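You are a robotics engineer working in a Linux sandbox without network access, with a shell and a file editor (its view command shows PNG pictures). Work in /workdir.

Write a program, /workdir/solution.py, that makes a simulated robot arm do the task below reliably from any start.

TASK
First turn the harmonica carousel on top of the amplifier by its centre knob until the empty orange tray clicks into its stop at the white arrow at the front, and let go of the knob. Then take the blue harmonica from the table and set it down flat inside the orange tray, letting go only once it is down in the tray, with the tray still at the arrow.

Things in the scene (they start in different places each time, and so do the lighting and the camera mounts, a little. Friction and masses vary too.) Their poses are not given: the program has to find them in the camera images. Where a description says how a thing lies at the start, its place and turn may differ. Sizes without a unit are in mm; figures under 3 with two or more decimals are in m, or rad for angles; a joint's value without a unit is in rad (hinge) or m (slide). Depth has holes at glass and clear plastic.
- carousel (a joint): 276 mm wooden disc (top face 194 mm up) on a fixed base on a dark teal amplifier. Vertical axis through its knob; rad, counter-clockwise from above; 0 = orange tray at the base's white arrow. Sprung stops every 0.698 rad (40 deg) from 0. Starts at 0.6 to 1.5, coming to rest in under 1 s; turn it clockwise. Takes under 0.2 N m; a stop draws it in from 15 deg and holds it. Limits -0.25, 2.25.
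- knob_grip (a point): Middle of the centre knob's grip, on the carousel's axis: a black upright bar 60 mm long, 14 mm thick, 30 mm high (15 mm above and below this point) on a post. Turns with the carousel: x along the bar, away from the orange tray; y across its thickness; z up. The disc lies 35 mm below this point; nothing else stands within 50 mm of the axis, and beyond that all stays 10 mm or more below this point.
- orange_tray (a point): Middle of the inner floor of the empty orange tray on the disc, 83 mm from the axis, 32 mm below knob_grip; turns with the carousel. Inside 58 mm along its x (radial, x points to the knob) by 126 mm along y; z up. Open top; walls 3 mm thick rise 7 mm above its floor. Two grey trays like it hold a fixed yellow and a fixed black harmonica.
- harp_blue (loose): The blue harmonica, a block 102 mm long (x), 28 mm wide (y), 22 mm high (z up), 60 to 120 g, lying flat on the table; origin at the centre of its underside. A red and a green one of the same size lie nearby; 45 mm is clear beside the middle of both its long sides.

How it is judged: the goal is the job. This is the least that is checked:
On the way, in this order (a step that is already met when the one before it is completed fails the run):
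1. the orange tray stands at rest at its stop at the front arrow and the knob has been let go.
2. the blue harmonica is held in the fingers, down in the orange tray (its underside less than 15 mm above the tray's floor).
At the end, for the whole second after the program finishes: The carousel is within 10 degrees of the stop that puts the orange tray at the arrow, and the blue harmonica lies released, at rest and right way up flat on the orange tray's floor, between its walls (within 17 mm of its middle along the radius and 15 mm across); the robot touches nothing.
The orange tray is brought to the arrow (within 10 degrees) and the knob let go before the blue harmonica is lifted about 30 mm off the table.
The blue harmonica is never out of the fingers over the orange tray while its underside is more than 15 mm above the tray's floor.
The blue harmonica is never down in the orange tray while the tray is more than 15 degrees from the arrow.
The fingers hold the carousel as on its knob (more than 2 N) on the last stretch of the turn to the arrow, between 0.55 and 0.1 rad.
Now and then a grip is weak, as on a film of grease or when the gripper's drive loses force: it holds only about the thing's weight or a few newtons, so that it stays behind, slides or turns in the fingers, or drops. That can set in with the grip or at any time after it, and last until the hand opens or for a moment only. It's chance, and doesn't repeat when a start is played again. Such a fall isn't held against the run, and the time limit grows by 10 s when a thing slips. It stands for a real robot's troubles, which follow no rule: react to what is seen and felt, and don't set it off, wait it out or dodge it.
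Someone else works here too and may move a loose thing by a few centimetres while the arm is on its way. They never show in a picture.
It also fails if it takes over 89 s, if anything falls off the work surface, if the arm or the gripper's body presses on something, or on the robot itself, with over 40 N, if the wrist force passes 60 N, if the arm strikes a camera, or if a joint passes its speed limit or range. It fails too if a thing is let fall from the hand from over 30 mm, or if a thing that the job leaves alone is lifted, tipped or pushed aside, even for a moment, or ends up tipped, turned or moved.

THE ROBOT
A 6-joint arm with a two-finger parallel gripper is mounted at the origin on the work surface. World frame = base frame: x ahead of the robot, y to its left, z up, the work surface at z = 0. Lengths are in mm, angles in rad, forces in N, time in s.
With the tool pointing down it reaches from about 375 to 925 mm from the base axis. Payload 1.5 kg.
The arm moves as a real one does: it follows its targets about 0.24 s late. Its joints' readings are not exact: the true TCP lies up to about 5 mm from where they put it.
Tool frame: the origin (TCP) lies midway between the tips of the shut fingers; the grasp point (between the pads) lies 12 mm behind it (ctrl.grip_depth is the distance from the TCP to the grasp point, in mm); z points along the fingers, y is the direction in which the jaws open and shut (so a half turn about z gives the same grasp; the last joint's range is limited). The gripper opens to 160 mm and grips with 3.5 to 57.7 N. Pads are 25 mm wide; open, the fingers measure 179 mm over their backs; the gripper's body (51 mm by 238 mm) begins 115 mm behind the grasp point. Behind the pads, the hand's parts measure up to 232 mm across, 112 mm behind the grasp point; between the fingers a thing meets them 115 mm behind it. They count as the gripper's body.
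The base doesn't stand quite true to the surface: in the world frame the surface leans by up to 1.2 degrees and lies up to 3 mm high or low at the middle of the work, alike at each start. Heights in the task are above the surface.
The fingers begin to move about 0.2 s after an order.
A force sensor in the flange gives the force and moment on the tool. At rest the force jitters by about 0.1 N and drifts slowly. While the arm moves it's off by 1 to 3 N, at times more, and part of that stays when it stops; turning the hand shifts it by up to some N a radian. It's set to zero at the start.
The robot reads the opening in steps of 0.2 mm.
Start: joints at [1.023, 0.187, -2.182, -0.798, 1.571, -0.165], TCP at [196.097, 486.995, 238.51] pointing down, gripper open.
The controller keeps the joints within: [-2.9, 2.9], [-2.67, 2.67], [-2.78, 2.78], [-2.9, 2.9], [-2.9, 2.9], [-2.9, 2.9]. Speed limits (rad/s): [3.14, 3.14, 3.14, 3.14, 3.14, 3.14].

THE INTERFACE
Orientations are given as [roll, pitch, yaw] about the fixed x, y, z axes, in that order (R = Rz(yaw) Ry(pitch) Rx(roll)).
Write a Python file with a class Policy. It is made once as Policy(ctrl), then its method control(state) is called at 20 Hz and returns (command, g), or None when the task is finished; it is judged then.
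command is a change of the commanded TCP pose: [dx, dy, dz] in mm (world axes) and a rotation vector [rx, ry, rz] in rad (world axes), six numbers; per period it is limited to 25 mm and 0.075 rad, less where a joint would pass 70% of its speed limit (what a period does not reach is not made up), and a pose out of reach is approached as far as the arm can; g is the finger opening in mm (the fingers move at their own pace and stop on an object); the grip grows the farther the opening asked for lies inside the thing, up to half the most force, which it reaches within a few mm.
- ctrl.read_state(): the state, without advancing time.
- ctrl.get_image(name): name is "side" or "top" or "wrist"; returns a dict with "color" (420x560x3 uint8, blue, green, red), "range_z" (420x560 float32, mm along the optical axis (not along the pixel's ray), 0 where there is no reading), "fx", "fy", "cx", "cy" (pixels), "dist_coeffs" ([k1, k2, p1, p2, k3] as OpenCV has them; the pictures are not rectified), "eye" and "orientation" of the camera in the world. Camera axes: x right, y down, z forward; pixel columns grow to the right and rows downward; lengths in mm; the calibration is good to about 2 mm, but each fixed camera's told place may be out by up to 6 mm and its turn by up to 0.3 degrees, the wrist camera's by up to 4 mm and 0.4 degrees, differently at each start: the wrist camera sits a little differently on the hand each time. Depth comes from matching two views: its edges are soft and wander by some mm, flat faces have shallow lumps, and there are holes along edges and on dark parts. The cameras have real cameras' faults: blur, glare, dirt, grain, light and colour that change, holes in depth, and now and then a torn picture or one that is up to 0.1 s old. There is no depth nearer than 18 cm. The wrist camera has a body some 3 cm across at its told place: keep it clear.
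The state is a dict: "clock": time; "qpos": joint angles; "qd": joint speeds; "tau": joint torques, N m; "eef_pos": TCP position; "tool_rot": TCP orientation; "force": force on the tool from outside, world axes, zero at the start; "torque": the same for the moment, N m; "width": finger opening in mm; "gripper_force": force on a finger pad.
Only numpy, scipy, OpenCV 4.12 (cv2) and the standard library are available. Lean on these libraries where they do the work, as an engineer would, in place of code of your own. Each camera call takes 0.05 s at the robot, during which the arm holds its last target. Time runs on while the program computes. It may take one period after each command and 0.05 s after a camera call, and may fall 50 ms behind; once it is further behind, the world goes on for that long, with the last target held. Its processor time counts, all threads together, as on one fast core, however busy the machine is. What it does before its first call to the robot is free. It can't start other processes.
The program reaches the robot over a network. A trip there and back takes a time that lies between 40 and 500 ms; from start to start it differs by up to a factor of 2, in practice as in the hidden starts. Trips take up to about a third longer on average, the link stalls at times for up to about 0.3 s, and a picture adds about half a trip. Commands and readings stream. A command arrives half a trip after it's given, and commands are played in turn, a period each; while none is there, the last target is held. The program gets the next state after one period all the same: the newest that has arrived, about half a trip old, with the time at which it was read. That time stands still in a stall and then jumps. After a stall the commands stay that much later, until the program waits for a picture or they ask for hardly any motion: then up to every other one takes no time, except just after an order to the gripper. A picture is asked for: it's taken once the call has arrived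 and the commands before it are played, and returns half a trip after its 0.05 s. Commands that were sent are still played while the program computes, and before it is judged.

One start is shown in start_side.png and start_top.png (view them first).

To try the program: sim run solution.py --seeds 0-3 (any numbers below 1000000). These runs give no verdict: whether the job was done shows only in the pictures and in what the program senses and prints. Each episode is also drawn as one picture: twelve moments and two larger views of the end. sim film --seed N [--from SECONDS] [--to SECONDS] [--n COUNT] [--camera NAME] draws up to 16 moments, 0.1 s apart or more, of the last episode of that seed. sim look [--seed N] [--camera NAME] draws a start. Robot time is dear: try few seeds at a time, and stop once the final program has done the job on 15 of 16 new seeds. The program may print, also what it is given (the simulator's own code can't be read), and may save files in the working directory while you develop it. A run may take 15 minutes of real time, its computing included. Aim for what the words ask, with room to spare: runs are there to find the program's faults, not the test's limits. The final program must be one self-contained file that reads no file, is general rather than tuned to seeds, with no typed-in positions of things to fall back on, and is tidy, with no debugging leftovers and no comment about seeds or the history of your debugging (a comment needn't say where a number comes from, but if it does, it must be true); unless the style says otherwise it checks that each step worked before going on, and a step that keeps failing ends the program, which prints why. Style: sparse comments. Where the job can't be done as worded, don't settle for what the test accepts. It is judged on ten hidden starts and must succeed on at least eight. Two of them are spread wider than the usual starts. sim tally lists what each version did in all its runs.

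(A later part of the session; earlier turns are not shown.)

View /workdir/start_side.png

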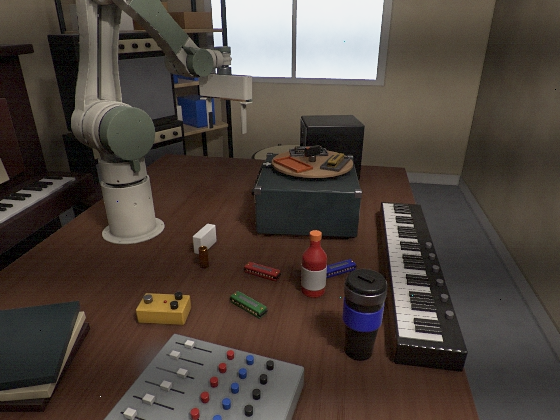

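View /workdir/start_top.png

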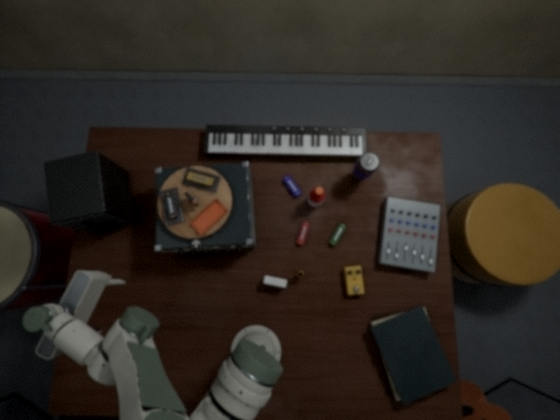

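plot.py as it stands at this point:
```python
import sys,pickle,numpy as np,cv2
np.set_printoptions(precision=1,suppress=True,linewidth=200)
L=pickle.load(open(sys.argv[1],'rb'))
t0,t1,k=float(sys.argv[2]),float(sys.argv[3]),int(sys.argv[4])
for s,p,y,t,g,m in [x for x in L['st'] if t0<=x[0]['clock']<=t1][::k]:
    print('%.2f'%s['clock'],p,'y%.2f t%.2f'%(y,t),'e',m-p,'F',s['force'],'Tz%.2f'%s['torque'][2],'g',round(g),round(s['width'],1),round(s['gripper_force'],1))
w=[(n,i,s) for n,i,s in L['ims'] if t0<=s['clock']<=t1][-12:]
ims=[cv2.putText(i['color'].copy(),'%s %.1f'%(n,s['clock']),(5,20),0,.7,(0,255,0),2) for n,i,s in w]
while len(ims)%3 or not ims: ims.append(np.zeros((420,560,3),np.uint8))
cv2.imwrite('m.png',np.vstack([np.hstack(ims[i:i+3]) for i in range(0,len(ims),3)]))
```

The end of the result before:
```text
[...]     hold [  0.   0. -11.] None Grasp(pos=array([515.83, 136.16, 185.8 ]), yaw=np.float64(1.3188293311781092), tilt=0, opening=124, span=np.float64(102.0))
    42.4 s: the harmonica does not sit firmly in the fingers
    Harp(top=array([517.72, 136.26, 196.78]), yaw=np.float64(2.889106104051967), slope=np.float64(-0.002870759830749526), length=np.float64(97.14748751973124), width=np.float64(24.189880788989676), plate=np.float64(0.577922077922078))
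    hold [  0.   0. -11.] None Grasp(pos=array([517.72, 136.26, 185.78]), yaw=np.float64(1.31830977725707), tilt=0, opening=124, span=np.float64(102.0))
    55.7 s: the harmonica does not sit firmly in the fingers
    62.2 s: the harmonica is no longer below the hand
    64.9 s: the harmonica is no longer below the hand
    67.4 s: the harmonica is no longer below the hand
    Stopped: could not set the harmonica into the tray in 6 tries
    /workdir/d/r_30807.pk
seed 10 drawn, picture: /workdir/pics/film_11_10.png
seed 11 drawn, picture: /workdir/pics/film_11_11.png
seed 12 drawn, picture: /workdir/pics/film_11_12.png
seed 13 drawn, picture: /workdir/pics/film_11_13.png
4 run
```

```bash
cd /workdir; python3 plot.py d/r_30807.pk 27 66 25; cp m.png m2.png; python3 plot.py d/r_28069.pk 18 60 20
```

View /workdir/m2.png

View /workdir/m.png

```text
27.01 [518.2 -21.3 264.1] y-0.12 t0.00 e [ -0.1 -94.8  -0.5] F [ 3.1  1.3 -0.6] Tz-0.09 g 14 28.0 28.8
28.26 [517.9 258.2 268. ] y1.01 t0.00 e [ -0.2 -61.9  -3.8] F [ 0.1  1.2 -0. ] Tz-0.00 g 64 16.4 0.0
30.59 [494.5 203.6 283.7] y0.71 t0.00 e [22.  52.2  5.6] F [1.1 1.5 0.2] Tz0.01 g 160 73.5 0.0
32.30 [460.1 120.  274.3] y0.29 t0.00 e [-1.7 -0.3  1.2] F [1.9 2.  0.3] Tz-0.03 g 124 160.0 0.0
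33.55 [515.9 132.5 236.7] y1.31 t0.00 e [-14.2  -4.2   8.7] F [ 0.7 -0.1  0.4] Tz0.01 g 124 124.1 0.0
35.14 [515.8 136.2 213.2] y1.32 t0.00 e [-0.2 -1.2  8.5] F [0.1 0.3 0.1] Tz0.01 g 124 124.1 0.0
36.39 [515.8 136.2 185.8] y1.32 t0.00 e [0.1 0.3 0.6] F [ 0.4  0.1 -0.2] Tz0.02 g 88 124.1 0.0
37.64 [515.8 136.2 207.8] y1.32 t0.00 e [ 0.6 -0.1 -3.7] F [ 0.1  0.4 -0.5] Tz-0.00 g 88 101.7 28.8
39.37 [515.8 136.2 191.7] y1.32 t0.00 e [0.1 0.1 9.9] F [-0.2  0.3 -1.1] Tz0.01 g 88 101.7 28.8
40.73 [515.8 136.2 186.8] y1.32 t0.00 e [2.2 0.3 2.9] F [-8.4 -2.2 20.8] Tz-0.20 g 88 101.7 30.3
41.98 [515.8 136.2 187.9] y1.32 t0.00 e [ 0.3  0.1 -0.9] F [ 0.3 -0.2  0.2] Tz0.00 g 109 108.7 0.0
44.07 [515.8 136.2 240.2] y1.32 t0.00 e [-0.   0.  -3.5] F [ 0.5 -0.1 -0.6] Tz0.01 g 109 108.7 0.0
45.32 [483.6 126.8 278.3] y0.60 t0.00 e [19.5  6.6 -8.1] F [ 0.6  0.7 -0.3] Tz0.01 g 160 160.0 0.0
46.88 [473.7 123.6 279.6] y0.37 t0.00 e [-5.5 -1.2  5.4] F [ 1.9  1.8 -0. ] Tz-0.03 g 124 160.0 0.0
48.12 [518.2 132.7 232.6] y1.31 t0.00 e [-7.1 -2.5  8.7] F [ 0.8  0.1 -0.1] Tz0.01 g 124 124.1 0.0
49.71 [517.7 136.3 206.2] y1.32 t0.00 e [ 0.4 -0.2 14.5] F [-0.1  0.2  0. ] Tz0.01 g 124 124.1 0.0
50.96 [517.7 136.3 185.8] y1.32 t0.00 e [0.1 0.3 0.4] F [0.1 0.  0.2] Tz0.01 g 88 124.1 0.0
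52.21 [517.7 136.3 207.8] y1.32 t0.00 e [ 0.1 -0.  -1. ] F [ 0.1 -0.2 -0.9] Tz0.00 g 88 101.9 10.7
54.04 [517.7 136.3 189.4] y1.32 t0.00 e [0.  0.1 7.1] F [ 0.1 -0.1 -0.5] Tz0.01 g 88 101.9 10.7
55.29 [517.7 136.3 187.9] y1.32 t0.00 e [ 0.1  0.2 -0.9] F [ 0.2 -1.5 -0.2] Tz-0.06 g 109 108.9 0.5
57.32 [517.7 136.3 240.2] y1.32 t0.00 e [-0.   0.  -3.5] F [ 0.2 -0.4  0.3] Tz0.01 g 109 108.9 0.0
58.57 [483.8 126.8 277.4] y0.60 t0.00 e [20.5  6.6 -7.6] F [ 0.2  0.4 -0.5] Tz-0.00 g 160 160.0 0.0
60.29 [473.2 123.5 278.4] y0.37 t0.00 e [-5.6 -1.1  5.3] F [ 1.4  1.6 -0. ] Tz-0.03 g 124 160.0 0.0
61.54 [518.4 132.5 232.7] y1.31 t0.00 e [-7.2 -2.5  8.5] F [-0.2 -0.5  0.2] Tz0.00 g 124 124.1 0.0
63.38 [518.4 132.5 247.3] y1.31 t0.00 e [  0.   -0.  -12.4] F [ 0.7 -0.3 -0.2] Tz0.01 g 124 124.1 0.0
65.54 [518.3 135.8 229.8] y1.33 t0.00 e [ 0.   0.  -7.8] F [ 0.2 -0.1  0.8] Tz0.00 g 124 124.1 0.0
18.04 [457.6 -69.8 262.7] y-0.18 t0.00 e [ 19.2 114.6  23.4] F [-1.3  0.9 -0.5] Tz0.01 g 160 160.0 0.0
19.38 [474.7 -85.  222.6] y-0.10 t-0.09 e [-18.3   5.   38.2] F [-1.5  1.9 -0.1] Tz0.01 g 76 160.0 0.0
20.38 [516.7 -96.3  84.3] y0.05 t-0.30 e [-0.8 -0.8 53.7] F [-2.4  0.  -0.1] Tz0.02 g 76 75.9 0.0
22.07 [516.7 -96.3  57.1] y0.05 t-0.30 e [  0.1  -0.1 -15.7] F [-2.2  0.8 -0.5] Tz0.02 g 76 75.9 0.0
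23.07 [516.7 -96.1 131. ] y-0.12 t-0.27 e [ 0.2 -0.8 -1.6] F [-2.5  0.6 -0.1] Tz0.02 g 124 79.3 0.0
24.07 [516.4 -95.1 131. ] y-1.09 t-0.08 e [-1.9  0.8 -2.3] F [-1.1  2.6 -0.8] Tz0.02 g 124 124.1 0.0
25.07 [516.2 -94.6 107.6] y-1.51 t0.00 e [-2.9  2.  21.1] F [ 0.1  2.9 -0.3] Tz0.00 g 124 124.1 0.0
26.07 [516.2 -94.6  41.9] y-1.51 t0.00 e [0.1 0.1 0.5] F [-0.7  2.7  0.4] Tz0.00 g 124 124.1 0.0
27.42 [516.3 -94.7 131. ] y-1.43 t-0.02 e [  0.   -0.3 -10.6] F [-0.3  2.9  0.6] Tz0.01 g 76 124.1 0.0
28.42 [516.7 -96.  131. ] y-0.51 t-0.19 e [0.5 0.5 0.1] F [-1.3  2.8 -0.5] Tz0.02 g 76 75.9 0.0
29.42 [516.9 -96.7 126.6] y0.06 t-0.30 e [1.2 0.  4.1] F [-1.8  0.8 -0.9] Tz0.01 g 76 75.9 0.0
30.42 [516.9 -96.7  40.1] y0.06 t-0.30 e [-0.4  0.3  5.4] F [-2.5  1.3 -1.7] Tz0.01 g 76 75.9 0.0
31.80 [516.9 -96.7 131. ] y0.09 t-0.30 e [  0.8  -0.7 -30.5] F [-1.7  0.7  0. ] Tz0.01 g 124 75.9 0.0
32.80 [516.7 -95.6 131. ] y0.90 t-0.14 e [-1.6  0.  -1.9] F [-1.9  0.5 -0.3] Tz0.01 g 124 124.1 0.0
33.80 [516.5 -94.5 131. ] y1.63 t-0.00 e [-2.7  0.2 -1.9] F [ 0.6 -0.8 -0.3] Tz0.00 g 124 124.1 0.0
34.80 [516.5 -94.5  40.7] y1.63 t0.00 e [ 0.1 -0.  22.5] F [ 1.3  0.1 -0. ] Tz-0.00 g 124 124.1 0.0
36.17 [515.4 -92.   20.9] y1.63 t0.00 e [ 0.4 -0.3 17.9] F [ 0.8 -0.8  0. ] Tz0.00 g 124 124.1 0.0
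37.17 [515.4 -92.    5.3] y1.63 t0.00 e [0.1 0.  0.6] F [ 0.1 -0.3  0.6] Tz0.00 g 88 124.1 0.0
38.17 [515.4 -92.   26.5] y1.63 t0.00 e [  0.    0.1 -21.1] F [ 1.1 -0.1 -0.9] Tz-0.01 g 88 101.7 28.8
39.43 [515.4 -92.  101.2] y1.63 t0.00 e [ -0.8   0.2 -72.9] F [ 0.4  0.1 -1.7] Tz-0.00 g 88 101.7 28.8
40.46 [513.  -67.8 260.7] y1.70 t0.00 e [  1.5 -24.1 -28.4] F [ 0.9  0.4 -0.9] Tz-0.01 g 88 101.7 28.8
41.46 [483.4 231.3 260.7] y2.52 t0.00 e [  14.7 -152.7   -0.8] F [ 1.9  0.2 -0.7] Tz-0.02 g 88 101.7 28.8
42.46 [479.  276.5 237. ] y2.65 t0.00 e [ 1.  -1.3 14.6] F [ 2.   1.6 -0.5] Tz-0.02 g 88 101.7 28.8
43.78 [478.9 276.6 220.6] y2.65 t0.00 e [-0.5 -0.2  6.4] F [ 1.4  0.8 -1.2] Tz-0.01 g 88 101.7 28.8
44.78 [478.9 276.6 206.9] y2.65 t0.00 e [-0.2  0.2  1.7] F [ 1.8  0.9 -0.8] Tz-0.01 g 88 101.7 28.8
45.78 [478.9 276.6 204.2] y2.65 t0.00 e [0.  0.  1.3] F [ 1.3  0.4 -1.2] Tz-0.01 g 88 101.7 28.8
46.78 [478.9 276.6 202.3] y2.65 t0.00 e [1.3 0.4 1.8] F [-0.8  0.2  8.8] Tz-0.11 g 109 101.7 28.8
47.78 [478.9 276.6 228.4] y2.65 t0.00 e [ -1.6  -0.7 -26.5] F [ 1.6  0.8 -0.5] Tz-0.01 g 109 108.7 0.0
48.78 [480.4 275.7 264.2] y2.48 t0.00 e [-1.7  0.5 -4.4] F [2.1 0.8 0.7] Tz-0.01 g 160 139.1 0.0
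49.78 [487.7 271.6 281. ] y1.67 t0.00 e [-4.6  2.9 -9.1] F [ 0.9  0.3 -0.4] Tz-0.01 g 160 160.0 0.0
50.78 [497.4 266.2 303.3] y0.60 t0.00 e [ -5.2   3.2 -10.6] F [-0.5  0.1  0.1] Tz0.01 g 160 160.0 0.0
51.78 [505.1 261.9 321.1] y-0.26 t0.00 e [-4.   2.4 -7.6] F [-0.9  1.2  0.1] Tz0.01 g 160 160.0 0.0
52.78 [507.1 260.8 325.7] y-0.48 t0.00 e [-0.7  0.5 -0.8] F [-1.6  1.2 -0. ] Tz0.02 g 160 160.0 0.0
```

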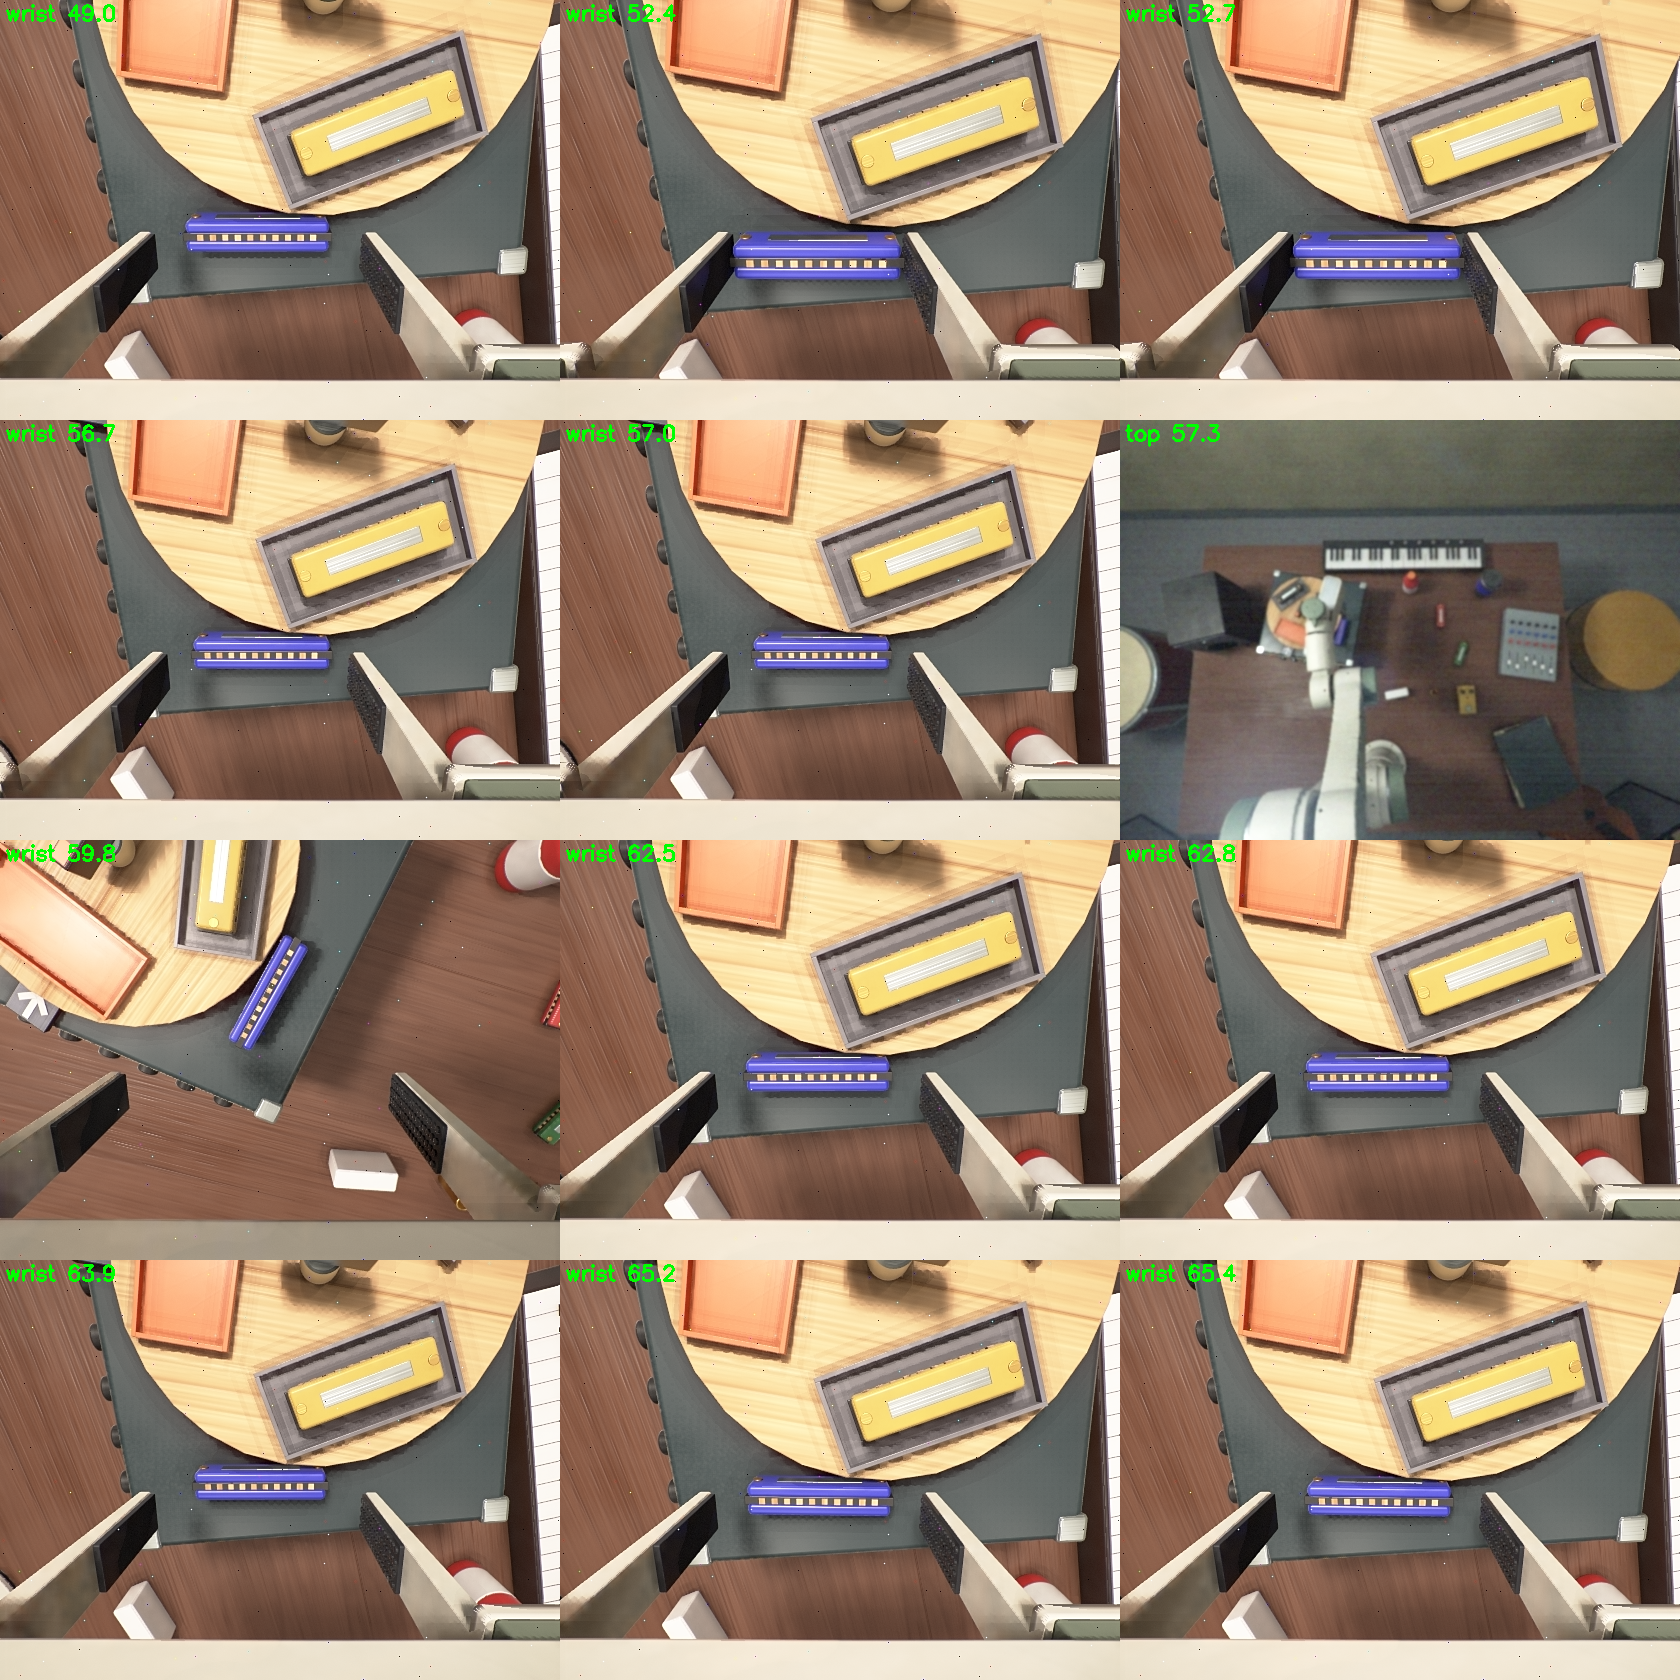

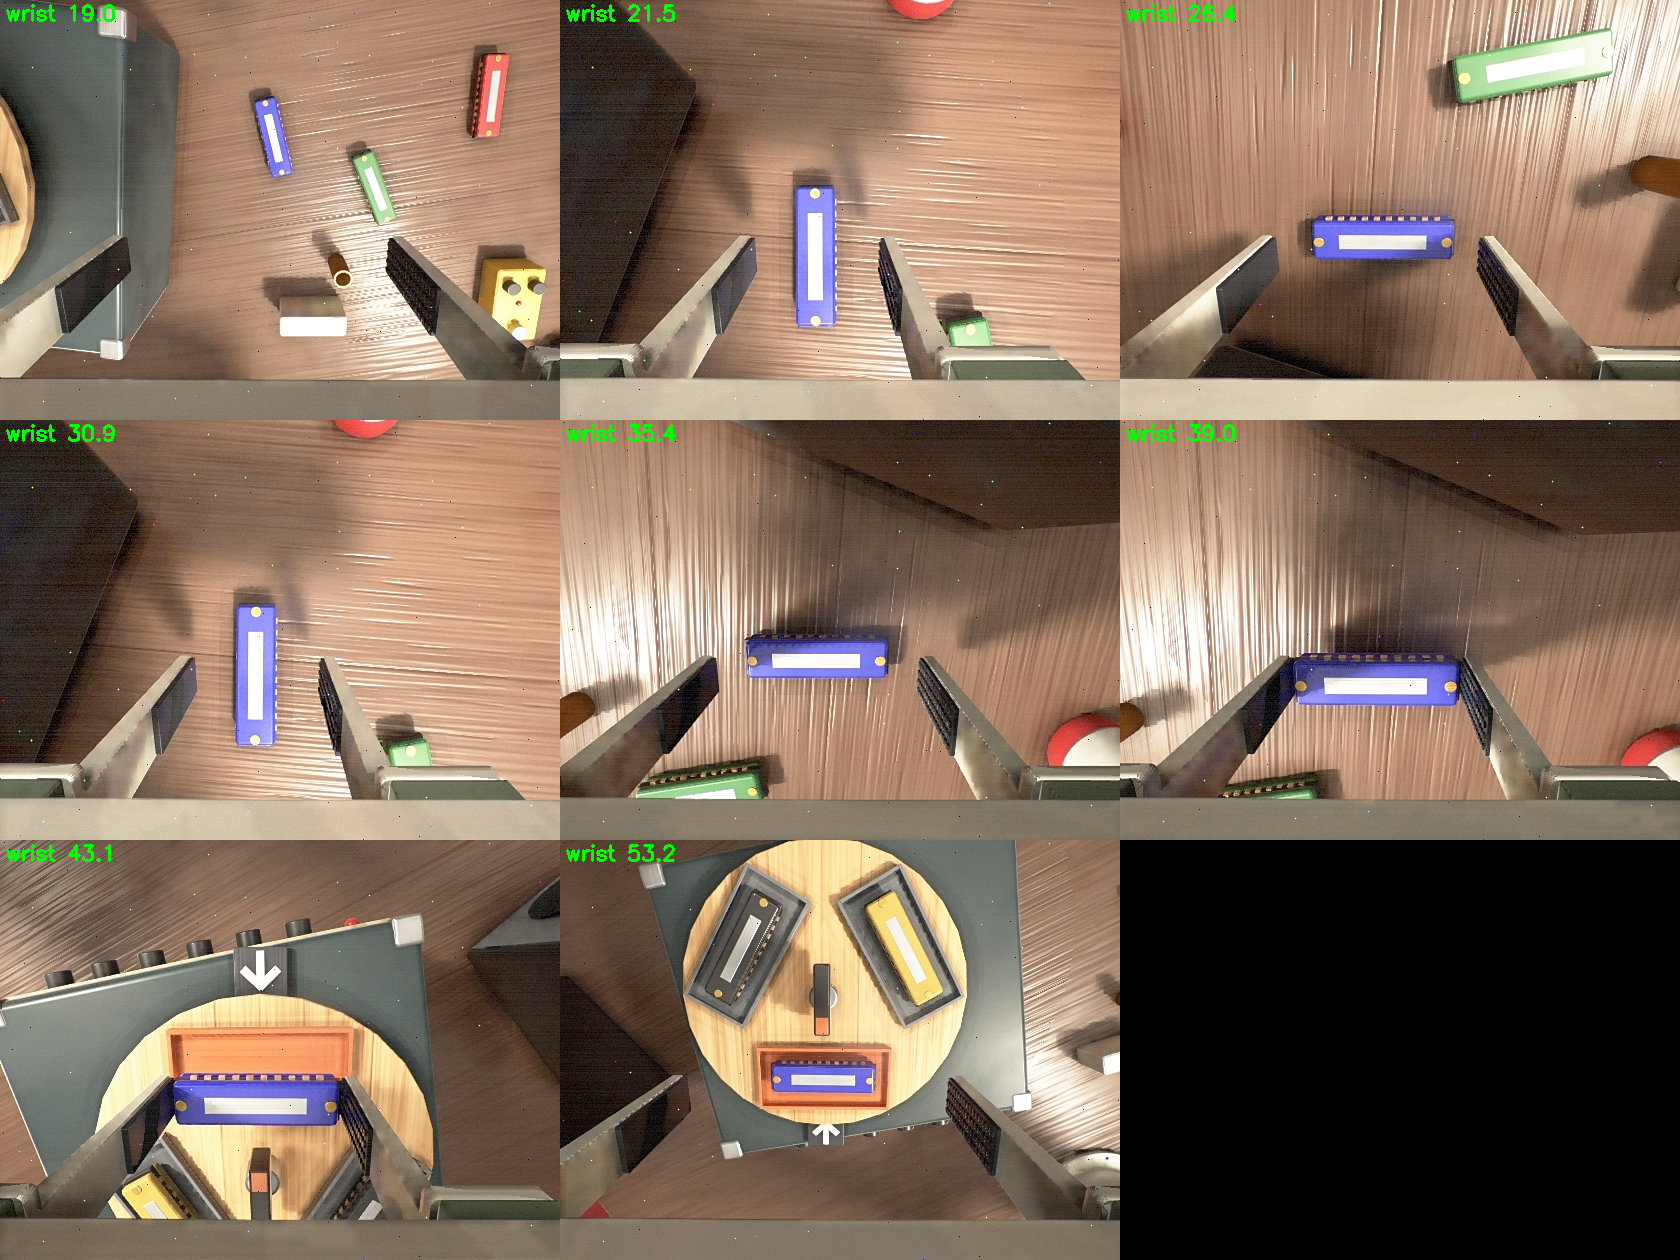

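```bash
cd /workdir; cat > kin.py <<'E'
import numpy as np,pickle,glob
from scipy.optimize import least_squares
from scipy.spatial.transform import Rotation as Rot
np.set_printoptions(precision=3,suppress=True,linewidth=200)
S=[x[0] for f in glob.glob('d/r_*') for x in pickle.load(open(f,'rb'))['st'][::10]]
q=np.array([s['qpos'] for s in S]);p=np.array([s['eef_pos'] for s in S]);R=Rot.from_euler('xyz',[s['tool_rot'] for s in S]).as_matrix()
print(q.min(0),q.max(0))
r=np.c_[np.cos(q[:,0]),np.sin(q[:,0]),0*q[:,0]];l=np.c_[-np.sin(q[:,0]),np.cos(q[:,0]),0*q[:,0]];z=np.tile([0,0,1.],(len(q),1))
import itertools
for s2,s3,s4 in [(1,-1,1),(-1,1,-1)]:
    a2=s2*q[:,1];a3=a2+s3*q[:,2];a4=a3+s4*q[:,3]
    f=lambda a:np.sin(a)[:,None]*r+np.cos(a)[:,None]*z
    B=np.stack([z,f(a2),f(a3),l,f(a4),R[:,:,2]],-1).reshape(-1,6)
    c=np.linalg.lstsq(B,p.ravel(),rcond=None)[0];print(c,(B@c-p.ravel()).std(),np.abs((f(a4)*R[:,:,2]).sum(1)).max())
    u=f(a4); print(np.abs(np.arctan2(-(u*R[:,:,1]).sum(1)*-1,(u*R[:,:,0]).sum(1))+q[:,5]).max(), np.abs(np.arctan2(-(u*R[:,:,1]).sum(1),(u*R[:,:,0]).sum(1))-q[:,5]).max())
E
python3 kin.py; sim film --seed 11 --from 21 --to 22 --n 1 --camera side
```

```text
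[-0.777 -0.045 -2.55  -2.223  1.509 -2.271] [ 1.032  1.018 -1.736 -0.471  1.737  2.081]
[339.56 420.47 333.94  86.33 206.47 275.17] 3.2667367556109256e-13 7.73686670285656e-16
7.771561172376096e-16 7.771561172376096e-16
[  85.032  156.858  178.923   84.763 -715.753 -124.854] 51.738990038764946 0.5398312790190183
3.142125407089856 3.142125407089856
picture: /workdir/pics/part_0_11.png
```

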